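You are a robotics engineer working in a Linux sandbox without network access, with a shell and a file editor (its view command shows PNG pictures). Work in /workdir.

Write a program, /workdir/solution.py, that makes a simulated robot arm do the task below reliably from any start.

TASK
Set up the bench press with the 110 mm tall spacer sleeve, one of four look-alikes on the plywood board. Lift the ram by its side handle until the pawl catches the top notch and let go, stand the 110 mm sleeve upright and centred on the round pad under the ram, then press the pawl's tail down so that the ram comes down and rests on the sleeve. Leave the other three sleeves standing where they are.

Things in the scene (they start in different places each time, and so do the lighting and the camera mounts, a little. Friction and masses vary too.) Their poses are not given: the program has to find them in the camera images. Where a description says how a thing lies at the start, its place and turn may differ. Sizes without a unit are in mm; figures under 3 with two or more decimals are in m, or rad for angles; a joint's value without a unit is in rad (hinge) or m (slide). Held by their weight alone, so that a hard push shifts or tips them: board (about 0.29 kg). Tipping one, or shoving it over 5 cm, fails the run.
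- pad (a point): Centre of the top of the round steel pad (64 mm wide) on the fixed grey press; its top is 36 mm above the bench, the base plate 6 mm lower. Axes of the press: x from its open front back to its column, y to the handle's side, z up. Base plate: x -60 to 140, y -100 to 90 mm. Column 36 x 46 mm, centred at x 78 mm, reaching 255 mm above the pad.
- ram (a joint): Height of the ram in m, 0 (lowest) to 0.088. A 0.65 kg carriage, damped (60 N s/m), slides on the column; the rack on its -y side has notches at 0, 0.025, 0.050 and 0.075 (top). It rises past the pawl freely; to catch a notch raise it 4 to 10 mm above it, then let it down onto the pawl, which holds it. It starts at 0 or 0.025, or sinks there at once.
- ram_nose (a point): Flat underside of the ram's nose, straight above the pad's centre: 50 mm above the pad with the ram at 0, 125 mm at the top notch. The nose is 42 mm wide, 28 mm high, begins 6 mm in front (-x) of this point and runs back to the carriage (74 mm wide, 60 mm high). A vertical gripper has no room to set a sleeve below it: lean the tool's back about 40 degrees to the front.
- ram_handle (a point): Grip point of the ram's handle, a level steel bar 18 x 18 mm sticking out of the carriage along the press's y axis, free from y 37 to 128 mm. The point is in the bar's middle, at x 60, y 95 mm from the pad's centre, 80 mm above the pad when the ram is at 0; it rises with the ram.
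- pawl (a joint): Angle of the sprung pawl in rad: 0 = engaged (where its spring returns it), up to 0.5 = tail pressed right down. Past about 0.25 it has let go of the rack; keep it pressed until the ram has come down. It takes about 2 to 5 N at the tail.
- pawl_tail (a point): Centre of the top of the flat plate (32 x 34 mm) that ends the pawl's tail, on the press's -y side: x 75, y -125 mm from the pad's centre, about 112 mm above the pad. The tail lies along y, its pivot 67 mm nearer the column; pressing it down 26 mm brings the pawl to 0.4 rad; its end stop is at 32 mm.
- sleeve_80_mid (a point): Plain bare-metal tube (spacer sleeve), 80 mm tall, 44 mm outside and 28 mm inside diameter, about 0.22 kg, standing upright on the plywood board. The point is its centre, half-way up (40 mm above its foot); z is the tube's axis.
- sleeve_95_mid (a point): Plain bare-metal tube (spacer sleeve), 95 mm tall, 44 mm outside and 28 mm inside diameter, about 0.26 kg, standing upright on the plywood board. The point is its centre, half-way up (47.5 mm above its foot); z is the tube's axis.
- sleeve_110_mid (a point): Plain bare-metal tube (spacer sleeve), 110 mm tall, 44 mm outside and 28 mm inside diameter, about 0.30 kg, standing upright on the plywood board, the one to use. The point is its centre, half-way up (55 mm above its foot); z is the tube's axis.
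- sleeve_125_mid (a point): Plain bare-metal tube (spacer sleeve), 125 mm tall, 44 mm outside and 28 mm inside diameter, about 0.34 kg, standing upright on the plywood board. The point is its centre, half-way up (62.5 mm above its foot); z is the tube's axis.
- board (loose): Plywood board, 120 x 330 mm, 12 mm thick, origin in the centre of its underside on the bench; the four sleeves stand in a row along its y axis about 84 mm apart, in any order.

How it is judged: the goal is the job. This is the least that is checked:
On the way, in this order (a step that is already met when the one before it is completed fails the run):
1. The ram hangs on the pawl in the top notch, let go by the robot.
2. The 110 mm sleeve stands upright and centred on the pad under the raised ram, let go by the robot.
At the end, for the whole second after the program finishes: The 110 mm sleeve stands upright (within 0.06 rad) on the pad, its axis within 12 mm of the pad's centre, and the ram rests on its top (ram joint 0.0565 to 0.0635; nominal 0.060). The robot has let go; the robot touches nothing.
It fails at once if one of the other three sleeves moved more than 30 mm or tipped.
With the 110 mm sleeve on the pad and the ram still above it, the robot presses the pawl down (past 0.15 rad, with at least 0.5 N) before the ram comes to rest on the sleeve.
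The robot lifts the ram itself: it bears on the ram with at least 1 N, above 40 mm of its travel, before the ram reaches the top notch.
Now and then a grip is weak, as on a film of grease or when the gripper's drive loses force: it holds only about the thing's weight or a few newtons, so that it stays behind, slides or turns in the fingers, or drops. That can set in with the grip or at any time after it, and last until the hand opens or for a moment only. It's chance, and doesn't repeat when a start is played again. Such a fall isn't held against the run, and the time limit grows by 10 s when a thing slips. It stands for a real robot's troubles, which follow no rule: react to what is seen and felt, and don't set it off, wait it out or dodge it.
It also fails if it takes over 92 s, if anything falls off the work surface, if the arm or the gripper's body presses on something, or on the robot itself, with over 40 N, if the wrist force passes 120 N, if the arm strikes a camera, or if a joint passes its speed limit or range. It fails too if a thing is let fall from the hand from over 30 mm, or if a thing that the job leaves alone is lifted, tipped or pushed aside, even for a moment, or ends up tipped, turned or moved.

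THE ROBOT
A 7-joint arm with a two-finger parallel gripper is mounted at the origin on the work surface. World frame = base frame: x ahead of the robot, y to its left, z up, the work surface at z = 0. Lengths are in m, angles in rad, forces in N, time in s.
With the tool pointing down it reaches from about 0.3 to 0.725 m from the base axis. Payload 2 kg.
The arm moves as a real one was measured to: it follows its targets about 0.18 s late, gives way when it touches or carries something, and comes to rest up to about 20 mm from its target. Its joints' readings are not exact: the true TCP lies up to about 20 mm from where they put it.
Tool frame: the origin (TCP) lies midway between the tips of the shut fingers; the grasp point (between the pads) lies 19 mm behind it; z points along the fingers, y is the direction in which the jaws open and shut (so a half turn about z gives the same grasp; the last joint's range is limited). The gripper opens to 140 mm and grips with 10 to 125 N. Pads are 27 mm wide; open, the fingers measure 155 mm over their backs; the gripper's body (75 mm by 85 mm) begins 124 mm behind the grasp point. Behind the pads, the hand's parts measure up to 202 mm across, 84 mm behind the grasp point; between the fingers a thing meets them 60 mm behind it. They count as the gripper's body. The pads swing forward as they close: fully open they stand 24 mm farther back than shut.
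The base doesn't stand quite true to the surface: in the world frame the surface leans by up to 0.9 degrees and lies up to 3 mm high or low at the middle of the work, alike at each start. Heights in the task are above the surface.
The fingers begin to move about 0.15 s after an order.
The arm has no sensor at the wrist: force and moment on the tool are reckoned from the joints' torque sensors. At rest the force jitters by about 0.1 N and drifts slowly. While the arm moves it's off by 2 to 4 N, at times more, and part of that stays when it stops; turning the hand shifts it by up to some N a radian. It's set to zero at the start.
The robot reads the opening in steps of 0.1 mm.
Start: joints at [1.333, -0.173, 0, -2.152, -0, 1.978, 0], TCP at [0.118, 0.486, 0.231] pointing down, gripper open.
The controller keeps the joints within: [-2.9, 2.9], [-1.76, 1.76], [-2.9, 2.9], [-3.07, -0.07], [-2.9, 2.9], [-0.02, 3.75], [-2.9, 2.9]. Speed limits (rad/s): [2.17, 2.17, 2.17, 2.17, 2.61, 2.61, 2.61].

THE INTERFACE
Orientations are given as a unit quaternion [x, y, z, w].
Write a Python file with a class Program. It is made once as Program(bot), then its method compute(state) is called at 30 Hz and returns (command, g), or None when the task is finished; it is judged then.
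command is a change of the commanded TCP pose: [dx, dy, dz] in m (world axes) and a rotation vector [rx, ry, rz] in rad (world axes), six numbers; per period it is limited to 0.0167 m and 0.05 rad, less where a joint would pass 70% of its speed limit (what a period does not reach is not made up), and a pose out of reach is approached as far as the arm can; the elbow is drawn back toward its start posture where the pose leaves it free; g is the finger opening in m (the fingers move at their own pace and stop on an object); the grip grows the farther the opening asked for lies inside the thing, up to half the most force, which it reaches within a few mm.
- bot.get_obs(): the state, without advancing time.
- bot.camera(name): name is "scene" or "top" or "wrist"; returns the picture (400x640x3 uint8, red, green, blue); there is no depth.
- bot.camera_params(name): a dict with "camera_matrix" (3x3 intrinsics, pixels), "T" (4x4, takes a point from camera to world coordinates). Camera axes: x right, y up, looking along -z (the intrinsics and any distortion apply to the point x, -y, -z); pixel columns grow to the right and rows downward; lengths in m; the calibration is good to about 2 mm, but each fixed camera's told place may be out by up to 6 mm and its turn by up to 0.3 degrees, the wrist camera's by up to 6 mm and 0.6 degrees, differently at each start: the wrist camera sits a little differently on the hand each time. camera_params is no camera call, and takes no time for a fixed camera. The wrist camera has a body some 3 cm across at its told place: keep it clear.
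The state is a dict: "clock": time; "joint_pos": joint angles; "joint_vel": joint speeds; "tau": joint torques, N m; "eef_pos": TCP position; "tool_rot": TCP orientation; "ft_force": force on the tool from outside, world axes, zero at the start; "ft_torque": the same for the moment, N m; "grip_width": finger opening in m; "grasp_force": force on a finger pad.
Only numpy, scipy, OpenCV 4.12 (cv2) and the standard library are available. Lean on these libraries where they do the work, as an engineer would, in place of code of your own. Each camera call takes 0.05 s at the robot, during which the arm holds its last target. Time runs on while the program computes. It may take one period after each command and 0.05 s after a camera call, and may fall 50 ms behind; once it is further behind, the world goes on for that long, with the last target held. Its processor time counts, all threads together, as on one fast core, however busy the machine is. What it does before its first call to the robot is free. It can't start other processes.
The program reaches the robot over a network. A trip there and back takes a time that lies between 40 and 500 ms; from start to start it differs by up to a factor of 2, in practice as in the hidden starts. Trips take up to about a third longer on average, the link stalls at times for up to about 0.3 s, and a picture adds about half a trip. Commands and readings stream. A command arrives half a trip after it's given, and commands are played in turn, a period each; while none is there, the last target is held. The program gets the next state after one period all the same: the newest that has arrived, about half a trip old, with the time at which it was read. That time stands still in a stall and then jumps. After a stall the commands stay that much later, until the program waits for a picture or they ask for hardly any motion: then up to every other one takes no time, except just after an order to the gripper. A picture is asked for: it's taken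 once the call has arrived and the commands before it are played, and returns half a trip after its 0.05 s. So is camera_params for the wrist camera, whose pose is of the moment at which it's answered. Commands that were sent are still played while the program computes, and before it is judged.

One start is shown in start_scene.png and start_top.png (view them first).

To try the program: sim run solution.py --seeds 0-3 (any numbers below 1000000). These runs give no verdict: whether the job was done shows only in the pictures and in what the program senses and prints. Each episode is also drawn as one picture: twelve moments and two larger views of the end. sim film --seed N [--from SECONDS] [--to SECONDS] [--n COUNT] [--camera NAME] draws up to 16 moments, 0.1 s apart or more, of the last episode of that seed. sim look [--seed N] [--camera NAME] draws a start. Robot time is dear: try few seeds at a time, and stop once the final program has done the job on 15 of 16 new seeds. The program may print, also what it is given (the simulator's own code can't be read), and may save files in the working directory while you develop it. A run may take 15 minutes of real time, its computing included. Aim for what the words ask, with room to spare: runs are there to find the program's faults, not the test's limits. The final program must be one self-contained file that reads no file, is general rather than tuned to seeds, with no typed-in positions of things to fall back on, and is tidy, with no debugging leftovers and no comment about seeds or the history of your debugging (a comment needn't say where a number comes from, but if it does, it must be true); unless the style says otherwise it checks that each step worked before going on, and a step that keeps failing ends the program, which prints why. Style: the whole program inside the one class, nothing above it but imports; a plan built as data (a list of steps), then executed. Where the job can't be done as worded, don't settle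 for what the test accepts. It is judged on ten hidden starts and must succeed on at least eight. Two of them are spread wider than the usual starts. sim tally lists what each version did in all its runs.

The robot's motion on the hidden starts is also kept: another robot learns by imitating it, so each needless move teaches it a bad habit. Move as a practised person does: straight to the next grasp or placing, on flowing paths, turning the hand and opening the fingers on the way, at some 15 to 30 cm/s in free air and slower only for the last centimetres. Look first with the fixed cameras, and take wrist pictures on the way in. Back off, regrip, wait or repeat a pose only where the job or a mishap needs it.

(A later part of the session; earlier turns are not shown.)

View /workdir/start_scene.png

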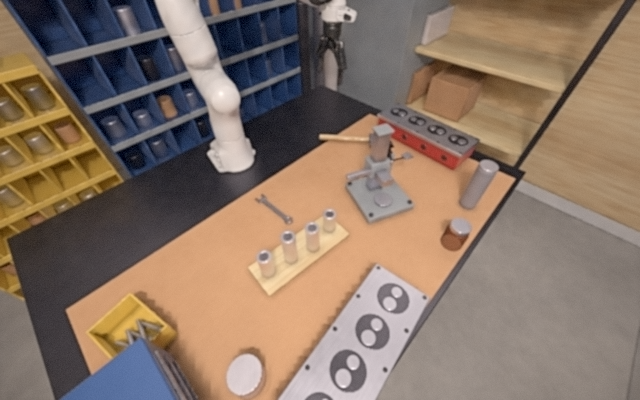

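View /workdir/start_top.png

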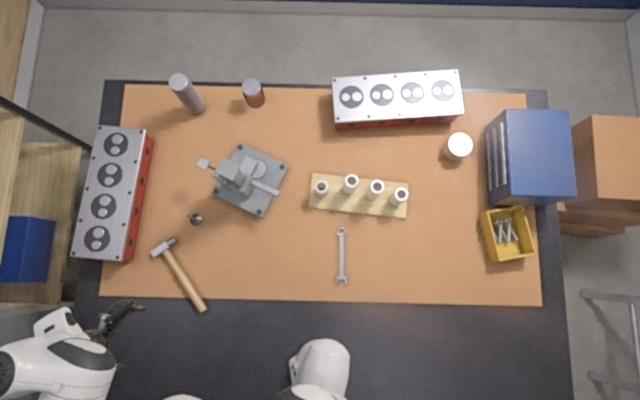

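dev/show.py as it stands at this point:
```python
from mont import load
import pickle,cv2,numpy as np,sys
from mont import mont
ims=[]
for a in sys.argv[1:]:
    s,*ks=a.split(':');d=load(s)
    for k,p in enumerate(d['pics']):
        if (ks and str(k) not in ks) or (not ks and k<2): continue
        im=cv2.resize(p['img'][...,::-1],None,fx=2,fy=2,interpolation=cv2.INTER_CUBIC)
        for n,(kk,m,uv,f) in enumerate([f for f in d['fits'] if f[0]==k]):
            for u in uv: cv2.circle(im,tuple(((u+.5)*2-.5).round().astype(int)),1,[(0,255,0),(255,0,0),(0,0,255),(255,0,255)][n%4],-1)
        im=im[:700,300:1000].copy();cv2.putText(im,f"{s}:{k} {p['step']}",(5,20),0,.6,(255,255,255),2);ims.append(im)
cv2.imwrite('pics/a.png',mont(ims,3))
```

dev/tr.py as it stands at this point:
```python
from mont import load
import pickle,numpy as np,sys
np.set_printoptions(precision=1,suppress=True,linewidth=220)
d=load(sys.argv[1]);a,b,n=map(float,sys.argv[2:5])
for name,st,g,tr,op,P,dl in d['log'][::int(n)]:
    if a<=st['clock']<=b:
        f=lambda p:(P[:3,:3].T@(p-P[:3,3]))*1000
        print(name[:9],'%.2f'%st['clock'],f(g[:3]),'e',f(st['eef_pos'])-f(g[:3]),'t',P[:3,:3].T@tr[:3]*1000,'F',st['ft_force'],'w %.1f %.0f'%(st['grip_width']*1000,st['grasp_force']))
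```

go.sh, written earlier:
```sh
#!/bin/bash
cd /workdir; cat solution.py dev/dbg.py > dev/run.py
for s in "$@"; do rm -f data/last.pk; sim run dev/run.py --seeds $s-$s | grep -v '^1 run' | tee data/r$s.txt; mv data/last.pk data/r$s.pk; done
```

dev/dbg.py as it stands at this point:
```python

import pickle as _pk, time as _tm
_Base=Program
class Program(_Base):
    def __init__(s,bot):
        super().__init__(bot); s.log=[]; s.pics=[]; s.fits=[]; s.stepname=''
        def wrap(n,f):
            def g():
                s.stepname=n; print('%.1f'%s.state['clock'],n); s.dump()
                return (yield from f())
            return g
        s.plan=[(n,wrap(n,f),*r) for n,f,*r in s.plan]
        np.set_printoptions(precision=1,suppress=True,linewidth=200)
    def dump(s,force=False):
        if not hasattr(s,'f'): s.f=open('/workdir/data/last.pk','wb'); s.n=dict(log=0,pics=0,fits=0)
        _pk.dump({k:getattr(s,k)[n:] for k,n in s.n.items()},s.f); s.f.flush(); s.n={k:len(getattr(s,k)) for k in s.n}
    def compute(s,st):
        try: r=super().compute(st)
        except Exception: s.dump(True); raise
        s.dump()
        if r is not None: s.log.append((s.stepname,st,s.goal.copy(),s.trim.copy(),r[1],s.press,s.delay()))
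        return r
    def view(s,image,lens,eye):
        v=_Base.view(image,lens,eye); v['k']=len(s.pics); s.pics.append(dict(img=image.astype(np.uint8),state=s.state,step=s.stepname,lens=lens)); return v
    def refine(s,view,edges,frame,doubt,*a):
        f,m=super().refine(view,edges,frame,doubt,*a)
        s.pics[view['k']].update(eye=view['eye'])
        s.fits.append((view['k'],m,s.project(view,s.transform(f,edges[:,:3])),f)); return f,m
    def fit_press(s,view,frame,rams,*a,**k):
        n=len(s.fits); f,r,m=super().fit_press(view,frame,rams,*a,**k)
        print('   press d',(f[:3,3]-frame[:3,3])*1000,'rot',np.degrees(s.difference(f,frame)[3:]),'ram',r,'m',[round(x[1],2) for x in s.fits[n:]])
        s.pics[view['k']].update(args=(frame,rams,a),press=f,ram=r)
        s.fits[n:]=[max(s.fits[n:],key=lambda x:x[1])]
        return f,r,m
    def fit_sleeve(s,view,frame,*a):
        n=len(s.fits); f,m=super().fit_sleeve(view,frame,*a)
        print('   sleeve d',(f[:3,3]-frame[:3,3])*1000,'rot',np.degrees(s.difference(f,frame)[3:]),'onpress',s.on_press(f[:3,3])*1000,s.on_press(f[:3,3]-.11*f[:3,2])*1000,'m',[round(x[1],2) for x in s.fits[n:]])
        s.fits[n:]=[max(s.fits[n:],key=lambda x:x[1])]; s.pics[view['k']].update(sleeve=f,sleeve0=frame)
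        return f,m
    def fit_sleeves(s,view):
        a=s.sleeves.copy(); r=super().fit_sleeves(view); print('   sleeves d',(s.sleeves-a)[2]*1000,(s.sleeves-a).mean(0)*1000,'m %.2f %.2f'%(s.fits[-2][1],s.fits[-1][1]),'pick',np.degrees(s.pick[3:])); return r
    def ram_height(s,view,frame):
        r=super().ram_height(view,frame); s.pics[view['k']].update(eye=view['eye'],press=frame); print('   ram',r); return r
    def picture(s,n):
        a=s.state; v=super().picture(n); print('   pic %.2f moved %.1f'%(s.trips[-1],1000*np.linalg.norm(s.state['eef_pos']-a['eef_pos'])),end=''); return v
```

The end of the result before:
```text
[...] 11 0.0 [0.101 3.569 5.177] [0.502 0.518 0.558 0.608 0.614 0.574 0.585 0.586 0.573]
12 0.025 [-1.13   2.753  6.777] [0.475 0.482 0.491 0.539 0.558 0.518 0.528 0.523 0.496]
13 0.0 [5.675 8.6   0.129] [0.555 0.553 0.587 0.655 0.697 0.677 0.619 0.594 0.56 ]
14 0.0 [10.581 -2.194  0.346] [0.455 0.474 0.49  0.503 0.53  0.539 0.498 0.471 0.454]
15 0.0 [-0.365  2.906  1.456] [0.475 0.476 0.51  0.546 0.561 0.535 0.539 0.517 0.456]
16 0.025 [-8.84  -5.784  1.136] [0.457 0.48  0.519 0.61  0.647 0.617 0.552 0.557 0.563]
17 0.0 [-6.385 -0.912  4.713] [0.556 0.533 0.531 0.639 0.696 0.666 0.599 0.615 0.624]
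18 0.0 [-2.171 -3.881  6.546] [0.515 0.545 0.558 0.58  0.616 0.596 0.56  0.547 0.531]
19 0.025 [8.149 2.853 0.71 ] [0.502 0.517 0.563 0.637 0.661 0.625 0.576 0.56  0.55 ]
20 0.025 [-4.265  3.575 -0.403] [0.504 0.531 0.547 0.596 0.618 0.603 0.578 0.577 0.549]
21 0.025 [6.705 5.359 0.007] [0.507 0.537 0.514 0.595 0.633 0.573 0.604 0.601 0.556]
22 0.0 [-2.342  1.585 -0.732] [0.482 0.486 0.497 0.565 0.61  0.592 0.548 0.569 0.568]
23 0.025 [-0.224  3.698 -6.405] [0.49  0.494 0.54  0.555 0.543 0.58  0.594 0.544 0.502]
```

```bash
cd /workdir; python3 - <<'E'
s=open('dev/dbg.py').read()
s=s.replace("print('   ram',r); return r","print('   ram',r); v=s.picture('wrist')\n        for part in s.hand_parts(0): s.blank(v['free'],v,part)\n        v['eye']=s.measured()@s.mount; s.fit_press(v,s.press,(.05,.06,.075),.006,0,s.SEEN_BEFORE,s.at_press([0,0,.11])); return r")
open('dev/dbg.py','w').write(s)
E
dev/go.sh 1 2 3; python3 dev/show.py 1; python3 dev/tr.py 1 4 60 7 | grep -v ^sight
```

View /workdir/pics/a.png

```text
seed 1: ran (33.07 s, 1.77 s of it while the program computed)
  peaks (forces smoothed over 0.04 s; joint_speed as a share of its limit): {'wrist_N': 14.14, 'joint_speed': 0.49}
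  printed:
    0.0 survey the bench
       pic 0.15 moved 0.0   pic 0.19 moved 0.0   press d [ 3.3  4.  -1.2] rot [0.4 0.  0.9] ram 0.025 m [0.49, 0.51]
       press d [ 5.7 -5.4 -4.9] rot [ 0.1 -0.  -0.1] ram 0.025 m [0.47, 0.56]
    0.6 sight the handle
       pic 0.22 moved 3.7   press d [ 18.1 -17.4   3.5] rot [-0.2 -1.3 -1.3] ram 0.025 m [0.34, 0.44]
    4.7 grip the handle
    6.7 hang the ram on the top notch
       pic 0.21 moved 1.1   press d [-1.6  1.3 -2.1] rot [-0.3 -0.  -0.3] ram 0.075 m [0.28, 0.3, 0.37, 0.44]
    9.4 sight the sleeve
       pic 0.22 moved 3.2   sleeves d [  3.  -14.6 -12.4] [  1.1 -19.2  -8.8] m 0.53 0.68 pick [ 74.9 -40. ]
    12.9 grip the sleeve
    15.3 carry the sleeve to the press
       pic 0.23 moved 5.5   sleeve d [ 0.1 -2.5  4.8] rot [-1.2  1.  -0. ] onpress [-47.3  63.9 136.6] [-45.5  67.5  26.6] m [0.65]
       press d [-10.9  -2.9  -6. ] rot [-0.6  0.2 -0.6] ram 0.075 m [0.39]
    18.7 bring the sleeve under the ram
       pic 0.21 moved 2.4   sleeve d [-0.   0.9 -0.6] rot [-0.1  0.2 -0. ] onpress [  3.3   0.3 116.9] [4.7 1.5 6.9] m [0.48, 0.25, 0.4, 0.32, 0.3, 0.41, 0.26]
       press d [2.4 1.2 1.5] rot [0.3 0.4 0.1] ram 0.075 m [0.36]
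    21.2 stand the sleeve on the pad
       pic 0.22 moved 1.3   press d [-0.2  1.3  0.2] rot [0.2 0.1 0.3] ram 0.075 m [0.36]
       sleeve d [-1.4 -0.3 -1. ] rot [-0.4  0.3  0. ] onpress [  1.3   0.7 109. ] [ 1.4  1.6 -1. ] m [0.52]
    24.8 sight the pawl
       pic 0.28 moved 4.2   press d [ 6.9  1.2 10. ] rot [-0.  -0.7  0.2] ram 0.075 m [0.33]
    28.2 trip the pawl
       pic 0.20 moved 0.2   ram 0.06
       pic 0.24 moved 0.0   press d [-0.4  1.3 -1.3] rot [-0.3 -0.   0.2] ram 0.075 m [0.29, 0.32, 0.33]
    Done: the ram rests on the 110 mm sleeve.
seed 1 drawn, picture: /workdir/pics/film_29_1.png
seed 2: ran (32.77 s, 1.42 s of it while the program computed)
  peaks (forces smoothed over 0.04 s; joint_speed as a share of its limit): {'wrist_N': 16.01, 'joint_speed': 0.48}
  printed:
    0.0 survey the bench
       pic 0.17 moved 0.0   pic 0.22 moved 0.0   press d [-1.7 -2.2 -0.8] rot [0.2 0.1 0.1] ram 0.0 m [0.54, 0.48]
       press d [-6.4 -3.   5.7] rot [0.1 0.  0.6] ram 0.0 m [0.49, 0.41]
    0.7 sight the handle
       pic 0.22 moved 1.9   press d [12.5 -8.4  0.4] rot [-0.4 -0.7 -0.8] ram 0.0 m [0.49, 0.41]
    4.5 grip the handle
    6.6 hang the ram on the top notch
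       pic 0.24 moved 3.9   press d [-2.9  4.2  3.4] rot [-0.4 -0.6  0.4] ram 0.075 m [0.27, 0.29, 0.43, 0.49]
    9.4 sight the sleeve
       pic 0.27 moved 2.5   sleeves d [-5.1 -5.4 -9.6] [ -4.5 -10.2  -7.1] m 0.56 0.76 pick [100.1 -40. ]
    13.1 grip the sleeve
    15.7 carry the sleeve to the press
       pic 0.29 moved 2.9   sleeve d [ 0.8 -2.4  4.1] rot [-0.4  1.2 -0. ] onpress [-32.7  71.6 136.7] [-33.5  73.5  26.8] m [0.72]
       press d [-5.6 -9.2 -5.8] rot [ 0.4  0.4 -1.1] ram 0.075 m [0.46]
    18.7 bring the sleeve under the ram
       pic 0.31 moved 0.8   sleeve d [-0.  -0.5  0.2] rot [ 0.1 -0.   0. ] onpress [ -5.4  -3.5 113.1] [-4.6 -2.2  3.1] m [0.58]
       press d [0.5 1.1 3.6] rot [-0.3 -0.4  0.3] ram 0.075 m [0.45]
    21.5 stand the sleeve on the pad
       pic 0.23 moved 0.9   press d [-0.2  0.1 -0. ] rot [-0.3 -0.1 -0. ] ram 0.075 m [0.46]
       sleeve d [-1.5 -1.8 -1.5] rot [ 0.3  0.5 -0. ] onpress [  0.8   2.2 108.5] [ 1.9  2.1 -1.5] m [0.58]
    23.7 sight the pawl
       pic 0.32 moved 1.0   press d [4.2 3.5 6.5] rot [ 1.  -0.6 -0.1] ram 0.075 m [0.33]
    27.4 trip the pawl
       pic 0.23 moved 0.2   ram 0.0575
       pic 0.26 moved 0.0   press d [-0.6  1.3 -1.7] rot [ 0.4 -0.   0.3] ram 0.06 m [0.32, 0.34, 0.32]
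    Done: the ram rests on the 110 mm sleeve.
seed 2 drawn, picture: /workdir/pics/film_30_2.png
seed 3: ran (17.16 s, 0.57 s of it while the program computed)
  peaks (forces smoothed over 0.04 s; joint_speed as a share of its limit): {'wrist_N': 42.63, 'joint_speed': 0.31}
  printed:
    0.0 survey the bench
       pic 0.16 moved 0.0   pic 0.19 moved 0.0   press d [-1.  -1.7 -0.6] rot [ 0.1 -0.  -1.9] ram 0.025 m [0.49, 0.53]
       press d [ 0.9 -1.4 -0.5] rot [ 0.1 -0.1 -0.1] ram 0.025 m [0.42, 0.52]
    0.6 sight the handle
       pic 0.25 moved 3.4   press d [17.8 -4.1 -0.4] rot [-0.1 -1.  -1.3] ram 0.025 m [0.38, 0.5]
    4.4 grip the handle
    6.4 hang the ram on the top notch
       pic 0.24 moved 1.3   press d [-4.2  2.   5.4] rot [-0.8 -0.2  0.4] ram 0.05 m [0.3, 0.38, 0.44, 0.4]
    Could not hang the ram on the top notch: the handle slipped, the ram is at 50 mm.
    10.1 grip the handle
    11.6 hang the ram on the top notch
    Giving up at 'hang the ram on the top notch': the hand ran into something.
seed 3 drawn, picture: /workdir/pics/film_31_3.png
grip the  4.10 [ 76.6  94.9 190.4] e [ 6.7  4.4 -5.2] t [-0.3 -0.   0.5] F [-0.5  2.1 -0.8] w 139.9 0
grip the  5.09 [ 70.1  94.8 164.7] e [12.5  4.8 24.2] t [-3.4 -2.5  1.4] F [-1.3  1.2 -1.4] w 139.9 0
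grip the  5.33 [ 60.1  94.6 121.8] e [22.7  4.2 66.7] t [-4.8 -3.4  1.9] F [-1.5  1.7 -0.7] w 121.9 0
grip the  5.57 [59.7 94.8 92.5] e [11.7 -0.5 77.3] t [-5.2 -3.4  2.1] F [0.6 1.1 1.7] w 61.4 0
grip the  5.80 [60.  95.  77.1] e [-0.2 -0.5 47.2] t [-5.1 -3.4  2. ] F [ 0.9 -0.6 -0.3] w 55.1 0
grip the  6.03 [60. 95. 77.] e [-2.4  0.1 14.1] t [-4.9 -3.4  2. ] F [-0.1  0.4  0.7] w 55.1 0
grip the  6.26 [60. 95. 77.] e [-1.4  1.   1. ] t [-4.7 -3.4  2. ] F [-1.4  1.6 -0.3] w 55.1 0
grip the  6.50 [60. 95. 77.] e [-2.   0.9  0.8] t [-4.7 -3.4  2. ] F [-1.5  1.3 -0.1] w 55.1 0
hang the  6.73 [60.  95.  77.4] e [4.1 0.9 0.8] t [-4.7 -3.4  2. ] F [-3.3  3.6 -2.9] w 16.6 63
hang the  6.96 [61.4 95.2 97. ] e [  2.7   0.5 -19. ] t [-4.7 -3.4  2. ] F [-4.7  2.   4.1] w 16.6 64
hang the  7.19 [ 63.3  95.5 124.8] e [  0.7   0.1 -46.5] t [-4.7 -3.4  2. ] F [-3.3  1.3 -5.3] w 16.6 63
hang the  7.43 [ 64.1  95.7 136.4] e [ -0.3  -0.1 -47.6] t [-4.7 -3.4  2. ] F [ -2.5   0.  -14. ] w 16.6 61
hang the  7.67 [ 64.1  95.7 136.4] e [ -0.6   0.3 -23.7] t [-4.7 -3.4  2. ] F [  0.6  -0.6 -14.1] w 16.6 62
hang the  7.88 [ 64.1  95.7 136.4] e [-0.9  0.4 -8.3] t [-4.7 -3.4  2. ] F [-0.1 -0.8 -8.3] w 16.6 61
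hang the  8.13 [ 64.1  95.7 135.8] e [-1.   0.4 -1. ] t [-4.7 -3.4  2. ] F [ 0.2 -0.7 -5.3] w 16.6 61
hang the  8.37 [ 64.3  95.8 127.2] e [-1.2  0.4  8.5] t [-4.7 -3.4  2. ] F [-0.3 -0.6 -4.8] w 16.6 61
hang the  8.56 [ 64.3  95.8 125.4] e [-1.1  0.5 10.2] t [-4.7 -3.4  2. ] F [ 1.5 -0.2 -4.3] w 16.6 61
hang the  8.82 [ 64.3  95.8 125.4] e [-1.2  0.4  2.5] t [-4.7 -3.4  2. ] F [-7.8 -0.6 14.7] w 16.6 64
grip the  13.22 [-103.6  405.8  111.2] e [ 1.1 -1.1  3.7] t [-2.2 -0.2  2.9] F [-0.4  0.   0.1] w 68.0 0
grip the  13.46 [-104.9  391.6   80.2] e [ 2.9 13.4 34.8] t [-2.5  0.9  3.9] F [0.3 0.4 0.7] w 68.0 0
grip the  13.69 [-105.3  377.3   53.1] e [ 4.1 24.6 57.3] t [-3.5  2.   4. ] F [-0.1  0.5  0.4] w 68.0 0
grip the  13.91 [-103.9  365.3   37.9] e [-2.4 26.7 47.3] t [-3.3  2.2  3.9] F [-0.7  0.2 -2.3] w 68.0 0
grip the  14.16 [-102.5  353.7   24. ] e [-5.4 22.9 28.9] t [-3.   2.2  3.9] F [ 0.3  0.4 -1.1] w 68.0 0
grip the  14.38 [-101.9  349.    18.3] e [-5.7 16.5 20.1] t [-1.9  2.2  3.9] F [-1.4 -0.3 -2.1] w 68.0 0
grip the  14.62 [-101.9  348.9   18.2] e [-4.9  5.9  7. ] t [-0.5  2.2  3.9] F [ 0.4  0.9 -2.3] w 68.0 0
grip the  14.82 [-101.9  348.9   18.2] e [-3.7  0.7 -0.4] t [0.2 2.  3.9] F [ 0.6  0.4 -1.3] w 68.0 0
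grip the  15.08 [-101.9  348.9   18.2] e [-3.   0.9 -1.7] t [0.2 2.  3.9] F [ 0.1  0.3 -1.4] w 68.0 0
carry the 15.30 [-101.9  348.9   18.4] e [-2.8  1.4 -0.5] t [0.8 1.7 4. ] F [ 1.6 -0.9 -4.2] w 42.1 62
carry the 15.53 [-102.2  348.8   30.7] e [ -2.5   2.2 -13.1] t [2.1 0.7 4.3] F [ 0.4 -0.6 -2.1] w 42.1 63
carry the 15.77 [-114.5  341.    53.8] e [ 10.8  10.2 -35.7] t [2.5 0.2 4.4] F [-0.4  0.6 -5.7] w 42.1 63
carry the 16.02 [-149.4  317.7   68.4] e [ 43.2  34.  -40. ] t [ 3.4 -0.7  4.7] F [-2.2 -0.5 -4.4] w 42.1 63
carry the 16.23 [-157.2  285.3   75.7] e [ 41.7  60.4 -26.4] t [ 4.3 -1.2  5.1] F [-1.8 -0.4 -4.1] w 42.1 63
carry the 16.48 [-135.4  244.7   76.2] e [-3.6 74.9  0.1] t [ 4.  -1.2  4.8] F [-0.5 -0.9 -5.3] w 42.1 63
carry the 16.73 [-112.8  203.9   76.5] e [-37.1  79.5   7.7] t [ 3.7 -1.2  4.4] F [-0.2 -0.9 -3. ] w 42.1 63
carry the 16.96 [-90.2 163.   76.8] e [-47.8  80.8   4.7] t [ 3.7 -1.2  4.4] F [-0.3 -0.2 -3.8] w 42.1 62
carry the 17.19 [-67.6 122.2  77.1] e [-54.4  78.7   0.4] t [ 3.8 -1.2  4.3] F [ 1.5  1.9 -5.4] w 42.1 62
carry the 17.39 [-45.2  81.7  77.4] e [-58.3  82.7  -1. ] t [ 3.8 -1.2  4.3] F [ 1.6 -0.3 -4.7] w 42.1 62
carry the 17.65 [-33.   59.8  77.6] e [-44.4  58.1   0.4] t [ 3.9 -1.1  4.3] F [ 0.8 -0.7 -5.1] w 42.1 62
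carry the 17.89 [-32.6  59.2  77.6] e [-20.2  16.1   0.8] t [ 3.9 -1.1  4.3] F [ 2.1  2.  -4.3] w 42.1 62
carry the 18.12 [-32.6  59.2  77.6] e [-6.3 -9.2  0.2] t [ 3.9 -1.1  4.3] F [ 2.   1.  -3.8] w 42.1 62
bring the 18.89 [-42.3  52.9  82.6] e [-5.9 -4.2 -0.4] t [5.7 0.1 4.6] F [ 1.7  0.1 -4. ] w 42.1 63
bring the 19.11 [-36.9  48.1  77. ] e [-11.3   0.5   5.2] t [8.  2.  4.8] F [ 1.7 -0.1 -3.9] w 42.1 63
bring the 19.36 [-27.3  39.6  67.1] e [-18.8  10.5  14.3] t [9.  2.6 5.1] F [ 3.8  0.2 -4.2] w 42.1 63
bring the 19.58 [-17.8  30.2  58.8] e [-17.3  19.7  18.3] t [9.  1.9 5. ] F [ 2.5 -0.9 -4.3] w 42.1 62
bring the 19.80 [-9.  17.  57.5] e [-11.8  26.2  12.6] t [7.9 0.7 3.9] F [ 1.5 -0.3 -4.8] w 42.1 62
bring the 20.05 [-0.3  3.2 57.5] e [-9.7 28.2  3.4] t [ 5.8 -0.3  2.7] F [ 0.9 -0.3 -5.5] w 42.1 62
bring the 20.28 [ 7.1 -8.7 57.5] e [-9.7 26.1  1. ] t [ 4.2 -1.1  2.6] F [ 1.5  0.3 -5.5] w 42.1 62
bring the 20.52 [  8.5 -10.9  57.5] e [-4.3 12.5  0.4] t [ 3.6 -1.4  2.5] F [ 2.7  0.3 -4. ] w 42.1 63
bring the 20.75 [  8.5 -10.9  57.5] e [2.4 1.2 0.6] t [ 3.6 -1.4  2.5] F [ 0.9 -0.6 -2.6] w 42.1 63
stand the 21.88 [ 9.8 -9.4 56.3] e [4.7 1.6 0. ] t [ 2.1 -1.9  2.4] F [ 2.3 -0.3 -3.8] w 42.1 63
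stand the 22.12 [  7.9 -10.3  57. ] e [ 6.6  2.4 -0.7] t [ 0.8 -2.3  2.3] F [ 2.1 -0.4 -3.9] w 42.1 63
stand the 22.37 [  7.9 -10.3  57. ] e [ 5.8  2.1 -0.9] t [-0.1 -2.6  2.3] F [ 2.1 -0.2 -3.4] w 42.1 63
stand the 22.58 [  7.9 -10.3  57. ] e [ 5.2  1.8 -1.2] t [-2.  -3.3  2.8] F [ 1.7  0.1 -3.2] w 42.1 63
stand the 22.82 [  7.9 -10.3  57. ] e [ 4.8  1.7 -1.3] t [-3.6 -3.8  3.2] F [ 1.9  0.2 -3.1] w 42.1 63
stand the 23.07 [  7.9 -10.3  57. ] e [ 4.4  1.6 -1.3] t [-5.  -4.3  3.6] F [ 1.5  1.1 -2.7] w 42.1 63
stand the 23.30 [  7.9 -10.3  57. ] e [ 3.2  1.4 -0.8] t [-6.1 -4.8  3.9] F [ 2.   1.  -2.8] w 42.1 63
stand the 23.53 [  7.9 -10.3  56.6] e [1.6 1.1 0.2] t [-6.4 -5.   3.9] F [ 2.   1.5 -3.4] w 42.1 63
stand the 23.77 [  8.  -10.3  51. ] e [0.2 0.8 6.5] t [-6.4 -5.   3.9] F [ 2.1  1.4 -3.7] w 42.1 63
stand the 23.99 [  8.1 -10.3  46.1] e [0.3 1.6 9.7] t [-6.4 -5.   3.9] F [ 2.2  2.2 -3.8] w 42.1 63
stand the 24.23 [  8.1 -10.3  46. ] e [0.5 0.9 5.1] t [-6.4 -5.   3.9] F [ 1.5  1.1 -1. ] w 42.1 63
trip the  27.72 [  79.  -127.3  152.5] e [-4.7 -5.7 -2.7] t [-5.  -3.4  1.4] F [1.7 3.  0.4] w 0.0 0
trip the  28.49 [  76.8 -128.8  136.8] e [-5.  -1.2 11.7] t [-1.7 -2.1  3.3] F [2.5 3.1 0. ] w 0.0 0
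trip the  28.73 [  75.  -130.   116.5] e [-2.5 -0.1 31.6] t [ 0.1 -1.4  4.4] F [ 2.4  3.4 -0.2] w 0.0 0
trip the  28.96 [  75.  -130.   102.5] e [-1.4  0.5 32.7] t [ 0.9 -1.   4.6] F [ 3.2  3.3 -1.5] w 0.0 0
trip the  29.19 [  75.  -130.    89.7] e [ 1.3  3.2 28.6] t [ 0.9 -1.   4.6] F [3.  3.2 0. ] w 0.0 0
trip the  29.43 [  75. -130.   88.] e [ 1.9  3.1 14.7] t [ 0.9 -1.   4.6] F [1.  1.8 2.9] w 0.0 1
trip the  29.66 [  75. -130.   88.] e [1.9 5.8 1.2] t [ 0.9 -1.   4.6] F [1.7 1.5 4. ] w 0.0 1
trip the  30.77 [  75.  -130.    95.1] e [ 2.   6.1 -7.2] t [ 0.9 -1.   4.6] F [0.9 1.5 4.3] w 0.0 1
trip the  31.01 [  75.  -130.   130.7] e [  2.    6.1 -42.8] t [ 0.9 -1.   4.6] F [1.  1.4 4.3] w 0.0 1
trip the  31.24 [  75.  -130.   160.4] e [  0.4   1.9 -63.7] t [ 0.9 -1.   4.6] F [-0.4  1.3  1.1] w 0.0 1
trip the  31.48 [  75. -130.  162.] e [ -1.7  -0.8 -32.9] t [ 0.9 -1.   4.6] F [ 1.3  1.7 -0.2] w 0.0 0
```

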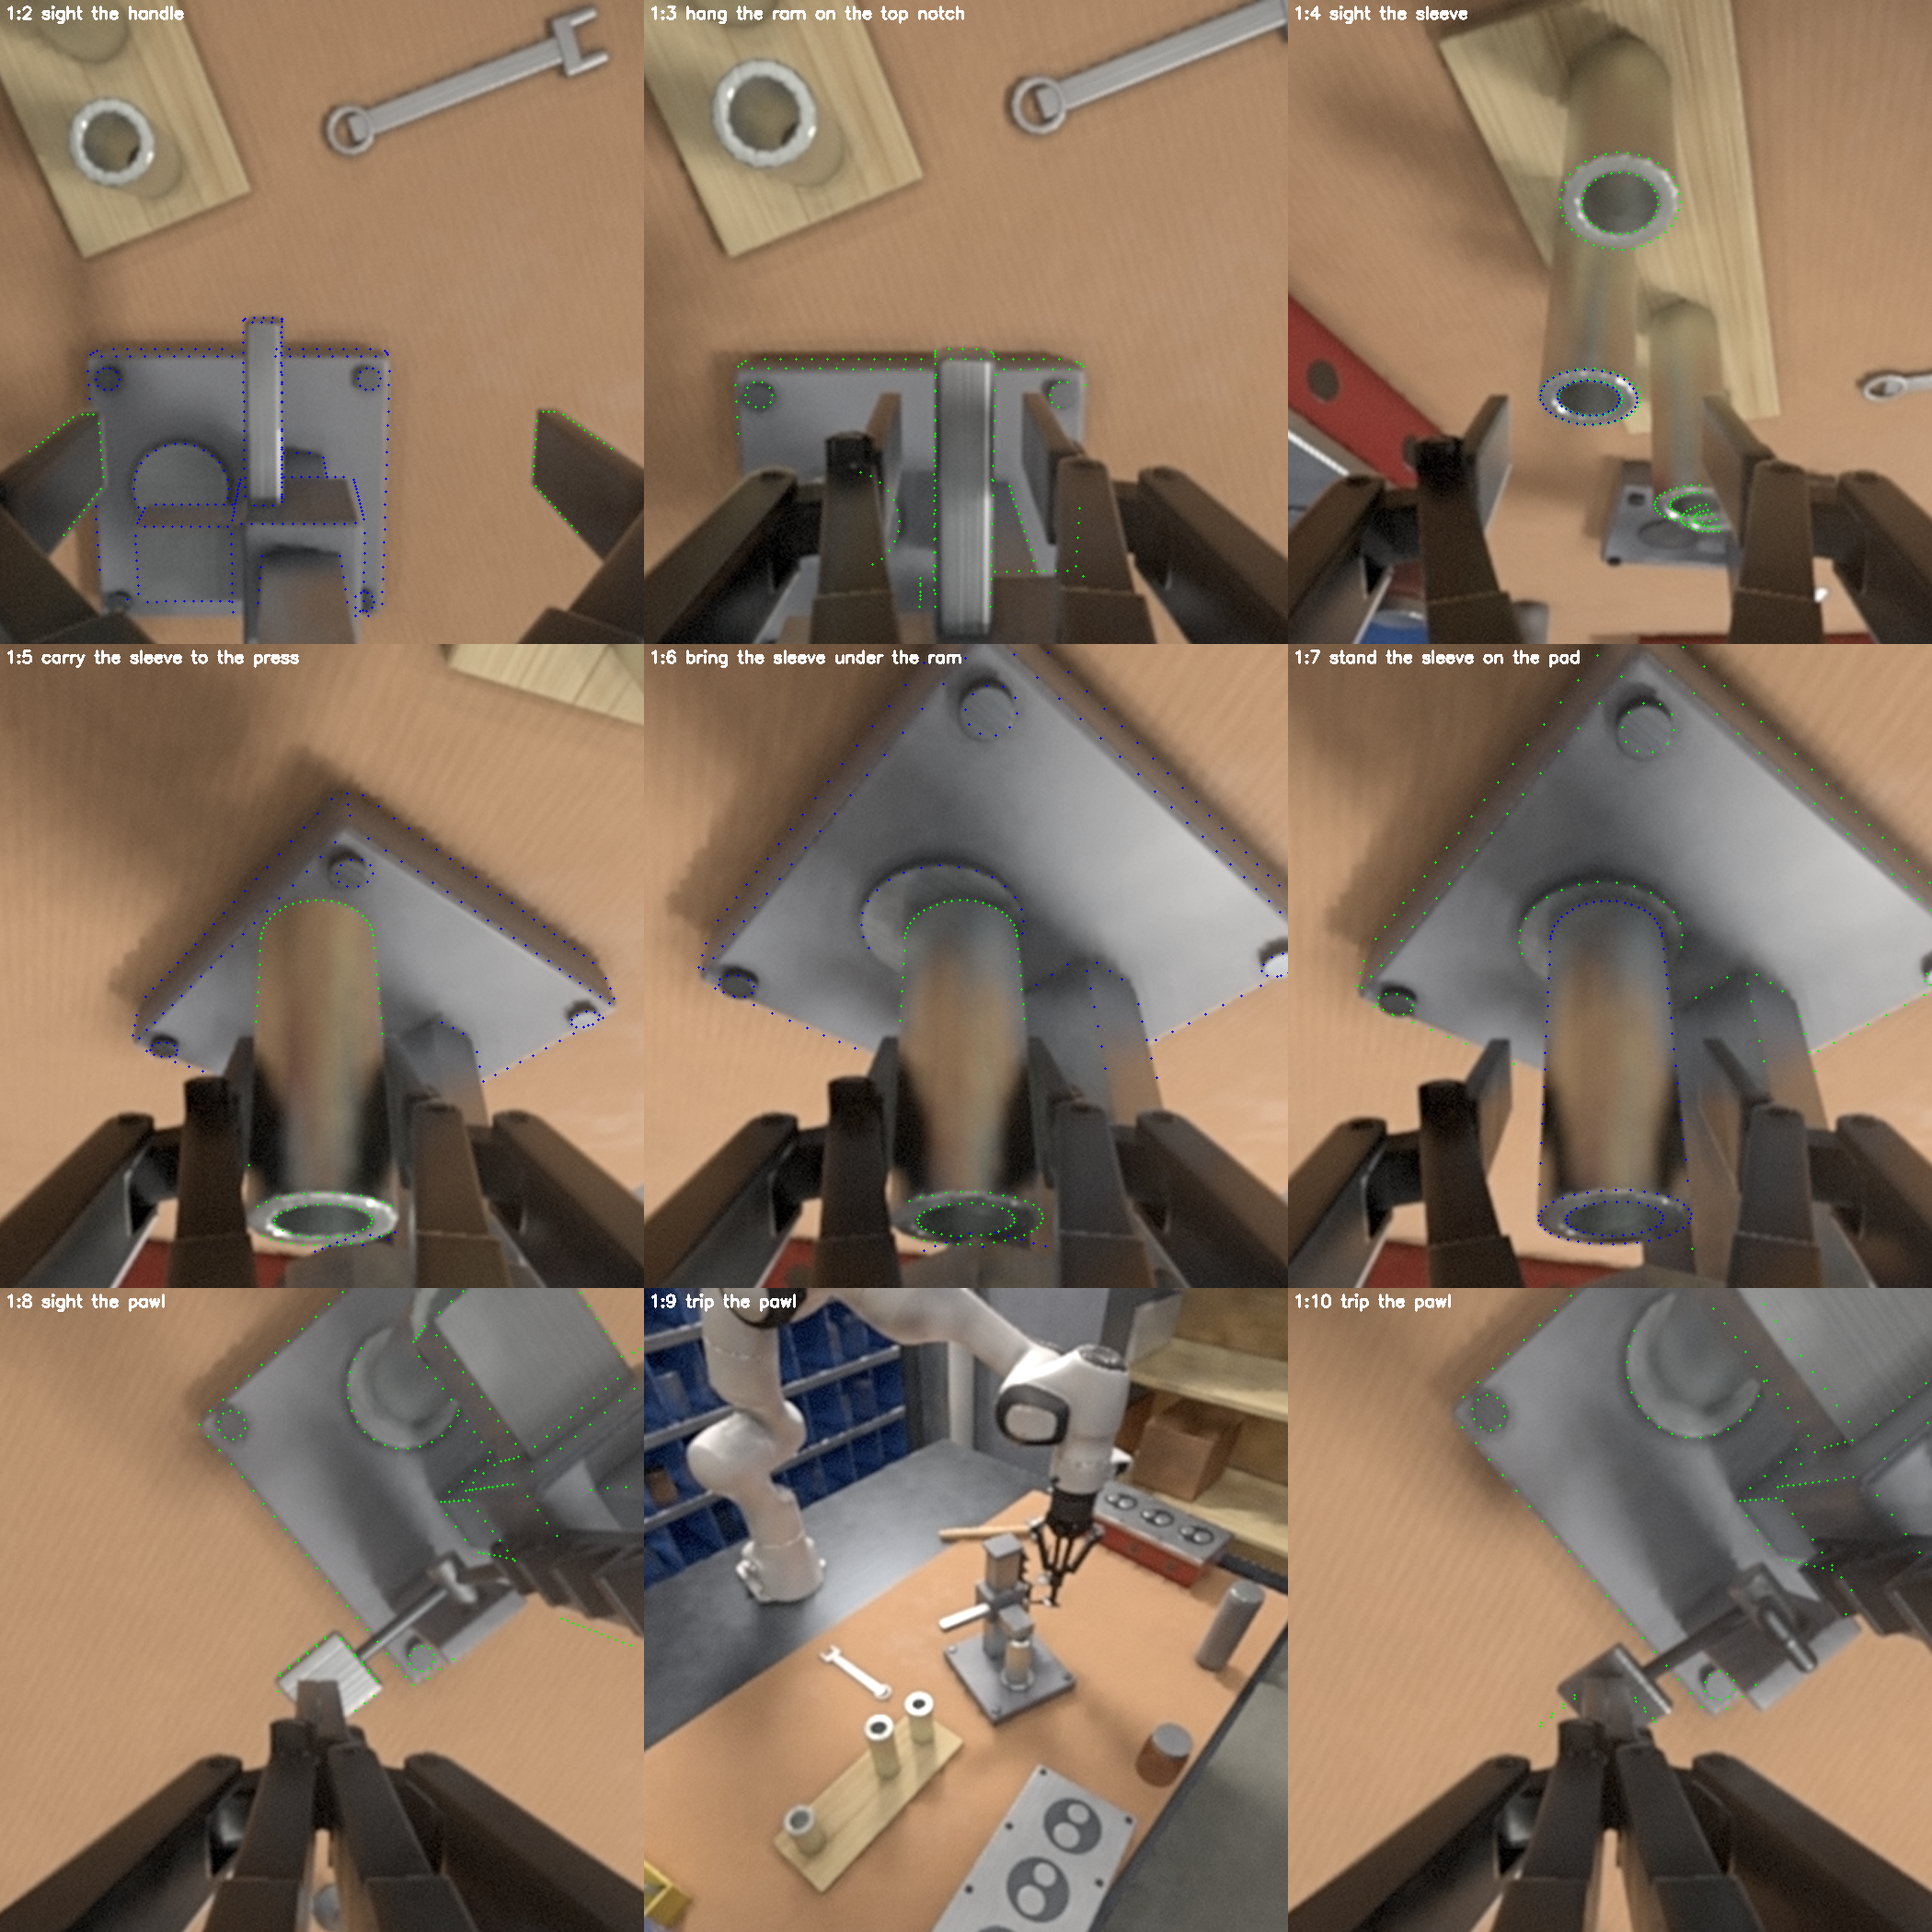

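```bash
cd /workdir; python3 dev/show.py 3:2:3 2:3; python3 dev/tr.py 3 6 18 6 | cut -c1-150 | head -45
```

View /workdir/pics/a.png

```text
grip the  6.03 [60. 95. 77.] e [-2.5  0.3  0.8] t [-3.6 -4.5  1.7] F [ 0.3 -0.5 -2.6] w 55.1 0
grip the  6.24 [60. 95. 77.] e [-2.8 -0.2  0.9] t [-3.6 -4.5  1.7] F [ 0.3 -0.3 -1.6] w 55.1 0
hang the  6.44 [60.  95.  77.1] e [ 6.6 -0.5  1.3] t [-3.6 -4.5  1.7] F [-4.5 -6.3  7. ] w 17.0 49
hang the  6.62 [61.3 94.9 89. ] e [  5.   -0.3 -10.4] t [-3.6 -4.5  1.7] F [-4.1  0.1  3. ] w 16.7 62
hang the  6.83 [ 63.9  94.6 112.8] e [  2.3  -0.1 -34.2] t [-3.6 -4.5  1.7] F [-4.3  0.3  1.8] w 16.7 62
hang the  7.04 [ 66.2  94.4 133.6] e [ -0.1  -0.1 -54.1] t [-3.6 -4.5  1.7] F [-3.1 -1.  -8.8] w 16.7 61
hang the  7.22 [ 66.5  94.4 136.4] e [ -0.4   0.  -47.6] t [-3.6 -4.5  1.7] F [  0.3  -1.3 -16.1] w 16.7 61
hang the  7.44 [ 66.5  94.4 136.4] e [ -0.7   0.5 -26.1] t [-3.6 -4.5  1.7] F [ -2.6  -2.8 -17.5] w 16.7 62
hang the  7.64 [ 66.5  94.4 136.4] e [ -1.    0.5 -12.4] t [-3.6 -4.5  1.7] F [ -0.4  -3.1 -12.6] w 16.7 62
hang the  7.82 [ 66.5  94.4 136.4] e [-1.1  0.6 -7.3] t [-3.6 -4.5  1.7] F [ -0.6  -2.4 -10. ] w 16.7 61
hang the  8.03 [ 66.5  94.4 137.4] e [-1.1  0.6 -5.2] t [-3.6 -4.5  1.7] F [-0.4 -2.2 -9.4] w 16.7 61
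hang the  8.22 [ 66.5  94.4 140.4] e [-1.1  0.7 -7.9] t [-3.6 -4.5  1.7] F [-0.6 -2.4 -9.7] w 16.7 61
hang the  8.42 [ 66.4  94.3 143.4] e [ -1.1   0.7 -10.8] t [-3.6 -4.5  1.7] F [ -0.5  -2.5 -10. ] w 16.7 61
hang the  8.63 [ 66.4  94.3 144.3] e [ -1.1   0.8 -10.3] t [-3.6 -4.5  1.7] F [ -0.9  -1.7 -11. ] w 16.7 61
hang the  8.82 [ 66.5  94.4 136.5] e [-1.3  0.8 -0.3] t [-3.6 -4.5  1.7] F [ -1.   -1.1 -11. ] w 16.7 61
hang the  9.03 [ 66.7  94.5 127.3] e [-1.5  0.8 11.2] t [-3.6 -4.5  1.7] F [ -1.1  -0.6 -10.3] w 16.7 61
hang the  9.22 [ 66.7  94.5 125.4] e [-1.3  1.  11.9] t [-3.6 -4.5  1.7] F [ 0.5 -0.1 -7.2] w 16.7 61
hang the  9.44 [ 66.7  94.5 125.4] e [-1.4  0.7  3.1] t [-3.6 -4.5  1.7] F [-8.3 -3.8 13.6] w 16.7 64
hang the  9.64 [ 66.7  94.5 125.4] e [-1.3  0.9  3.4] t [-3.6 -4.5  1.7] F [-2.6 -1.1  1.3] w 16.7 62
grip the  10.43 [ 60.9  95.1 111.4] e [-1.1 -0.2 11.1] t [-2.6 -4.3  0.1] F [-0.9 -0.6 -1.4] w 90.0 0
grip the  10.61 [ 60.  95. 102.] e [-0.3 -0.2 20.4] t [-2.1 -4.3 -0.6] F [-0.8 -0.5 -1.3] w 90.0 0
grip the  10.82 [ 60.  95. 102.] e [-0.9 -0.8 15.6] t [-1.4 -3.9 -0.9] F [-1.1 -0.5 -0.3] w 55.1 0
grip the  11.03 [ 60.  95. 102.] e [-0.4  0.2  3. ] t [-1.3 -3.9 -1. ] F [ 0.4 -1.2 -2. ] w 55.1 0
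grip the  11.23 [ 60.  95. 102.] e [ 0.1  0.6 -1. ] t [-1.3 -3.9 -1. ] F [ 0.2 -1.3 -1.2] w 55.1 0
grip the  11.43 [ 60.  95. 102.] e [ 0.1  0.4 -0.9] t [-1.3 -3.9 -1. ] F [ 0.1 -1.1 -1.9] w 55.1 0
hang the  11.63 [ 60.   95.  102.1] e [ 1.4  0.1 -1. ] t [-1.3 -3.9 -1. ] F [-4.3 -8.3  6. ] w 17.5 63
hang the  11.83 [ 60.5  95.1 114.1] e [  0.8   0.2 -12.8] t [-1.3 -3.9 -1. ] F [-3.1 -2.3  0.2] w 17.5 62
hang the  12.03 [ 61.2  95.1 132.7] e [  0.1   0.2 -31.5] t [-1.3 -3.9 -1. ] F [-3.  -2.2 -0. ] w 17.5 62
hang the  12.23 [ 61.2  95.1 135.6] e [ -0.2  -0.  -33.8] t [-1.3 -3.9 -1. ] F [ -1.5  -2.3 -10.4] w 17.5 61
hang the  12.43 [ 61.1  95.1 137.1] e [ -0.2   0.3 -26.1] t [-1.3 -3.9 -1. ] F [ -1.2  -3.5 -13.5] w 17.5 61
hang the  12.62 [ 61.1  95.2 138.1] e [ -0.3   0.4 -23.2] t [-1.3 -3.9 -1. ] F [  2.1  -0.9 -22.8] w 17.4 67
hang the  12.83 [ 61.1  95.2 141.1] e [ -0.2   0.4 -26.1] t [-1.3 -3.9 -1. ] F [  1.7  -0.8 -22.5] w 17.4 67
hang the  12.99 [ 61.   95.2 144.1] e [ -0.2   0.4 -29.1] t [-1.3 -3.9 -1. ] F [  1.7  -0.7 -22.8] w 17.4 67
hang the  13.23 [ 60.9  95.2 147.1] e [ -0.1   0.4 -32.1] t [-1.3 -3.9 -1. ] F [  1.7  -0.7 -24.6] w 17.4 67
hang the  13.43 [ 60.8  95.2 150.1] e [ -0.1   0.4 -35. ] t [-1.3 -3.9 -1. ] F [  2.6  -0.4 -27. ] w 17.4 67
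hang the  13.63 [ 60.8  95.2 153.1] e [ -0.    0.4 -38. ] t [-1.3 -3.9 -1. ] F [  3.5   0.1 -29.6] w 17.4 67
hang the  13.82 [ 60.7  95.2 156.1] e [  0.1   0.4 -40.9] t [-1.3 -3.9 -1. ] F [  4.1   0.1 -31.6] w 17.4 66
hang the  14.03 [ 60.6  95.2 159.1] e [  0.2   0.4 -43.8] t [-1.3 -3.9 -1. ] F [  4.2   0.3 -33.3] w 17.4 66
hang the  14.22 [ 60.5  95.2 162.1] e [  0.3   0.5 -46.8] t [-1.3 -3.9 -1. ] F [  4.4   0.6 -34.8] w 17.4 67
hang the  14.43 [ 60.5  95.2 165.1] e [  0.4   0.6 -49.8] t [-1.3 -3.9 -1. ] F [  4.6   0.3 -36.9] w 17.4 67
hang the  14.63 [ 60.4  95.2 168.1] e [  0.5   0.7 -52.7] t [-1.3 -3.9 -1. ] F [  3.8   0.5 -38.8] w 17.4 68
hang the  14.82 [ 60.3  95.2 171.1] e [  0.7   0.7 -55.7] t [-1.3 -3.9 -1. ] F [  3.8   0.5 -40.3] w 17.4 69
hang the  14.93 [ 60.3  95.2 174.1] e [  0.8   0.8 -58.6] t [-1.3 -3.9 -1. ] F [  3.8   0.6 -41.3] w 17.4 69
hang the  15.23 [ 60.2  95.2 175.4] e [  0.9   0.9 -59.8] t [-1.3 -3.9 -1. ] F [  3.7   0.1 -43.5] w 17.4 70
hang the  15.43 [ 60.3  95.2 170.4] e [  0.8   1.  -54.8] t [-1.3 -3.9 -1. ] F [  3.9   0.1 -44.3] w 17.4 70
```

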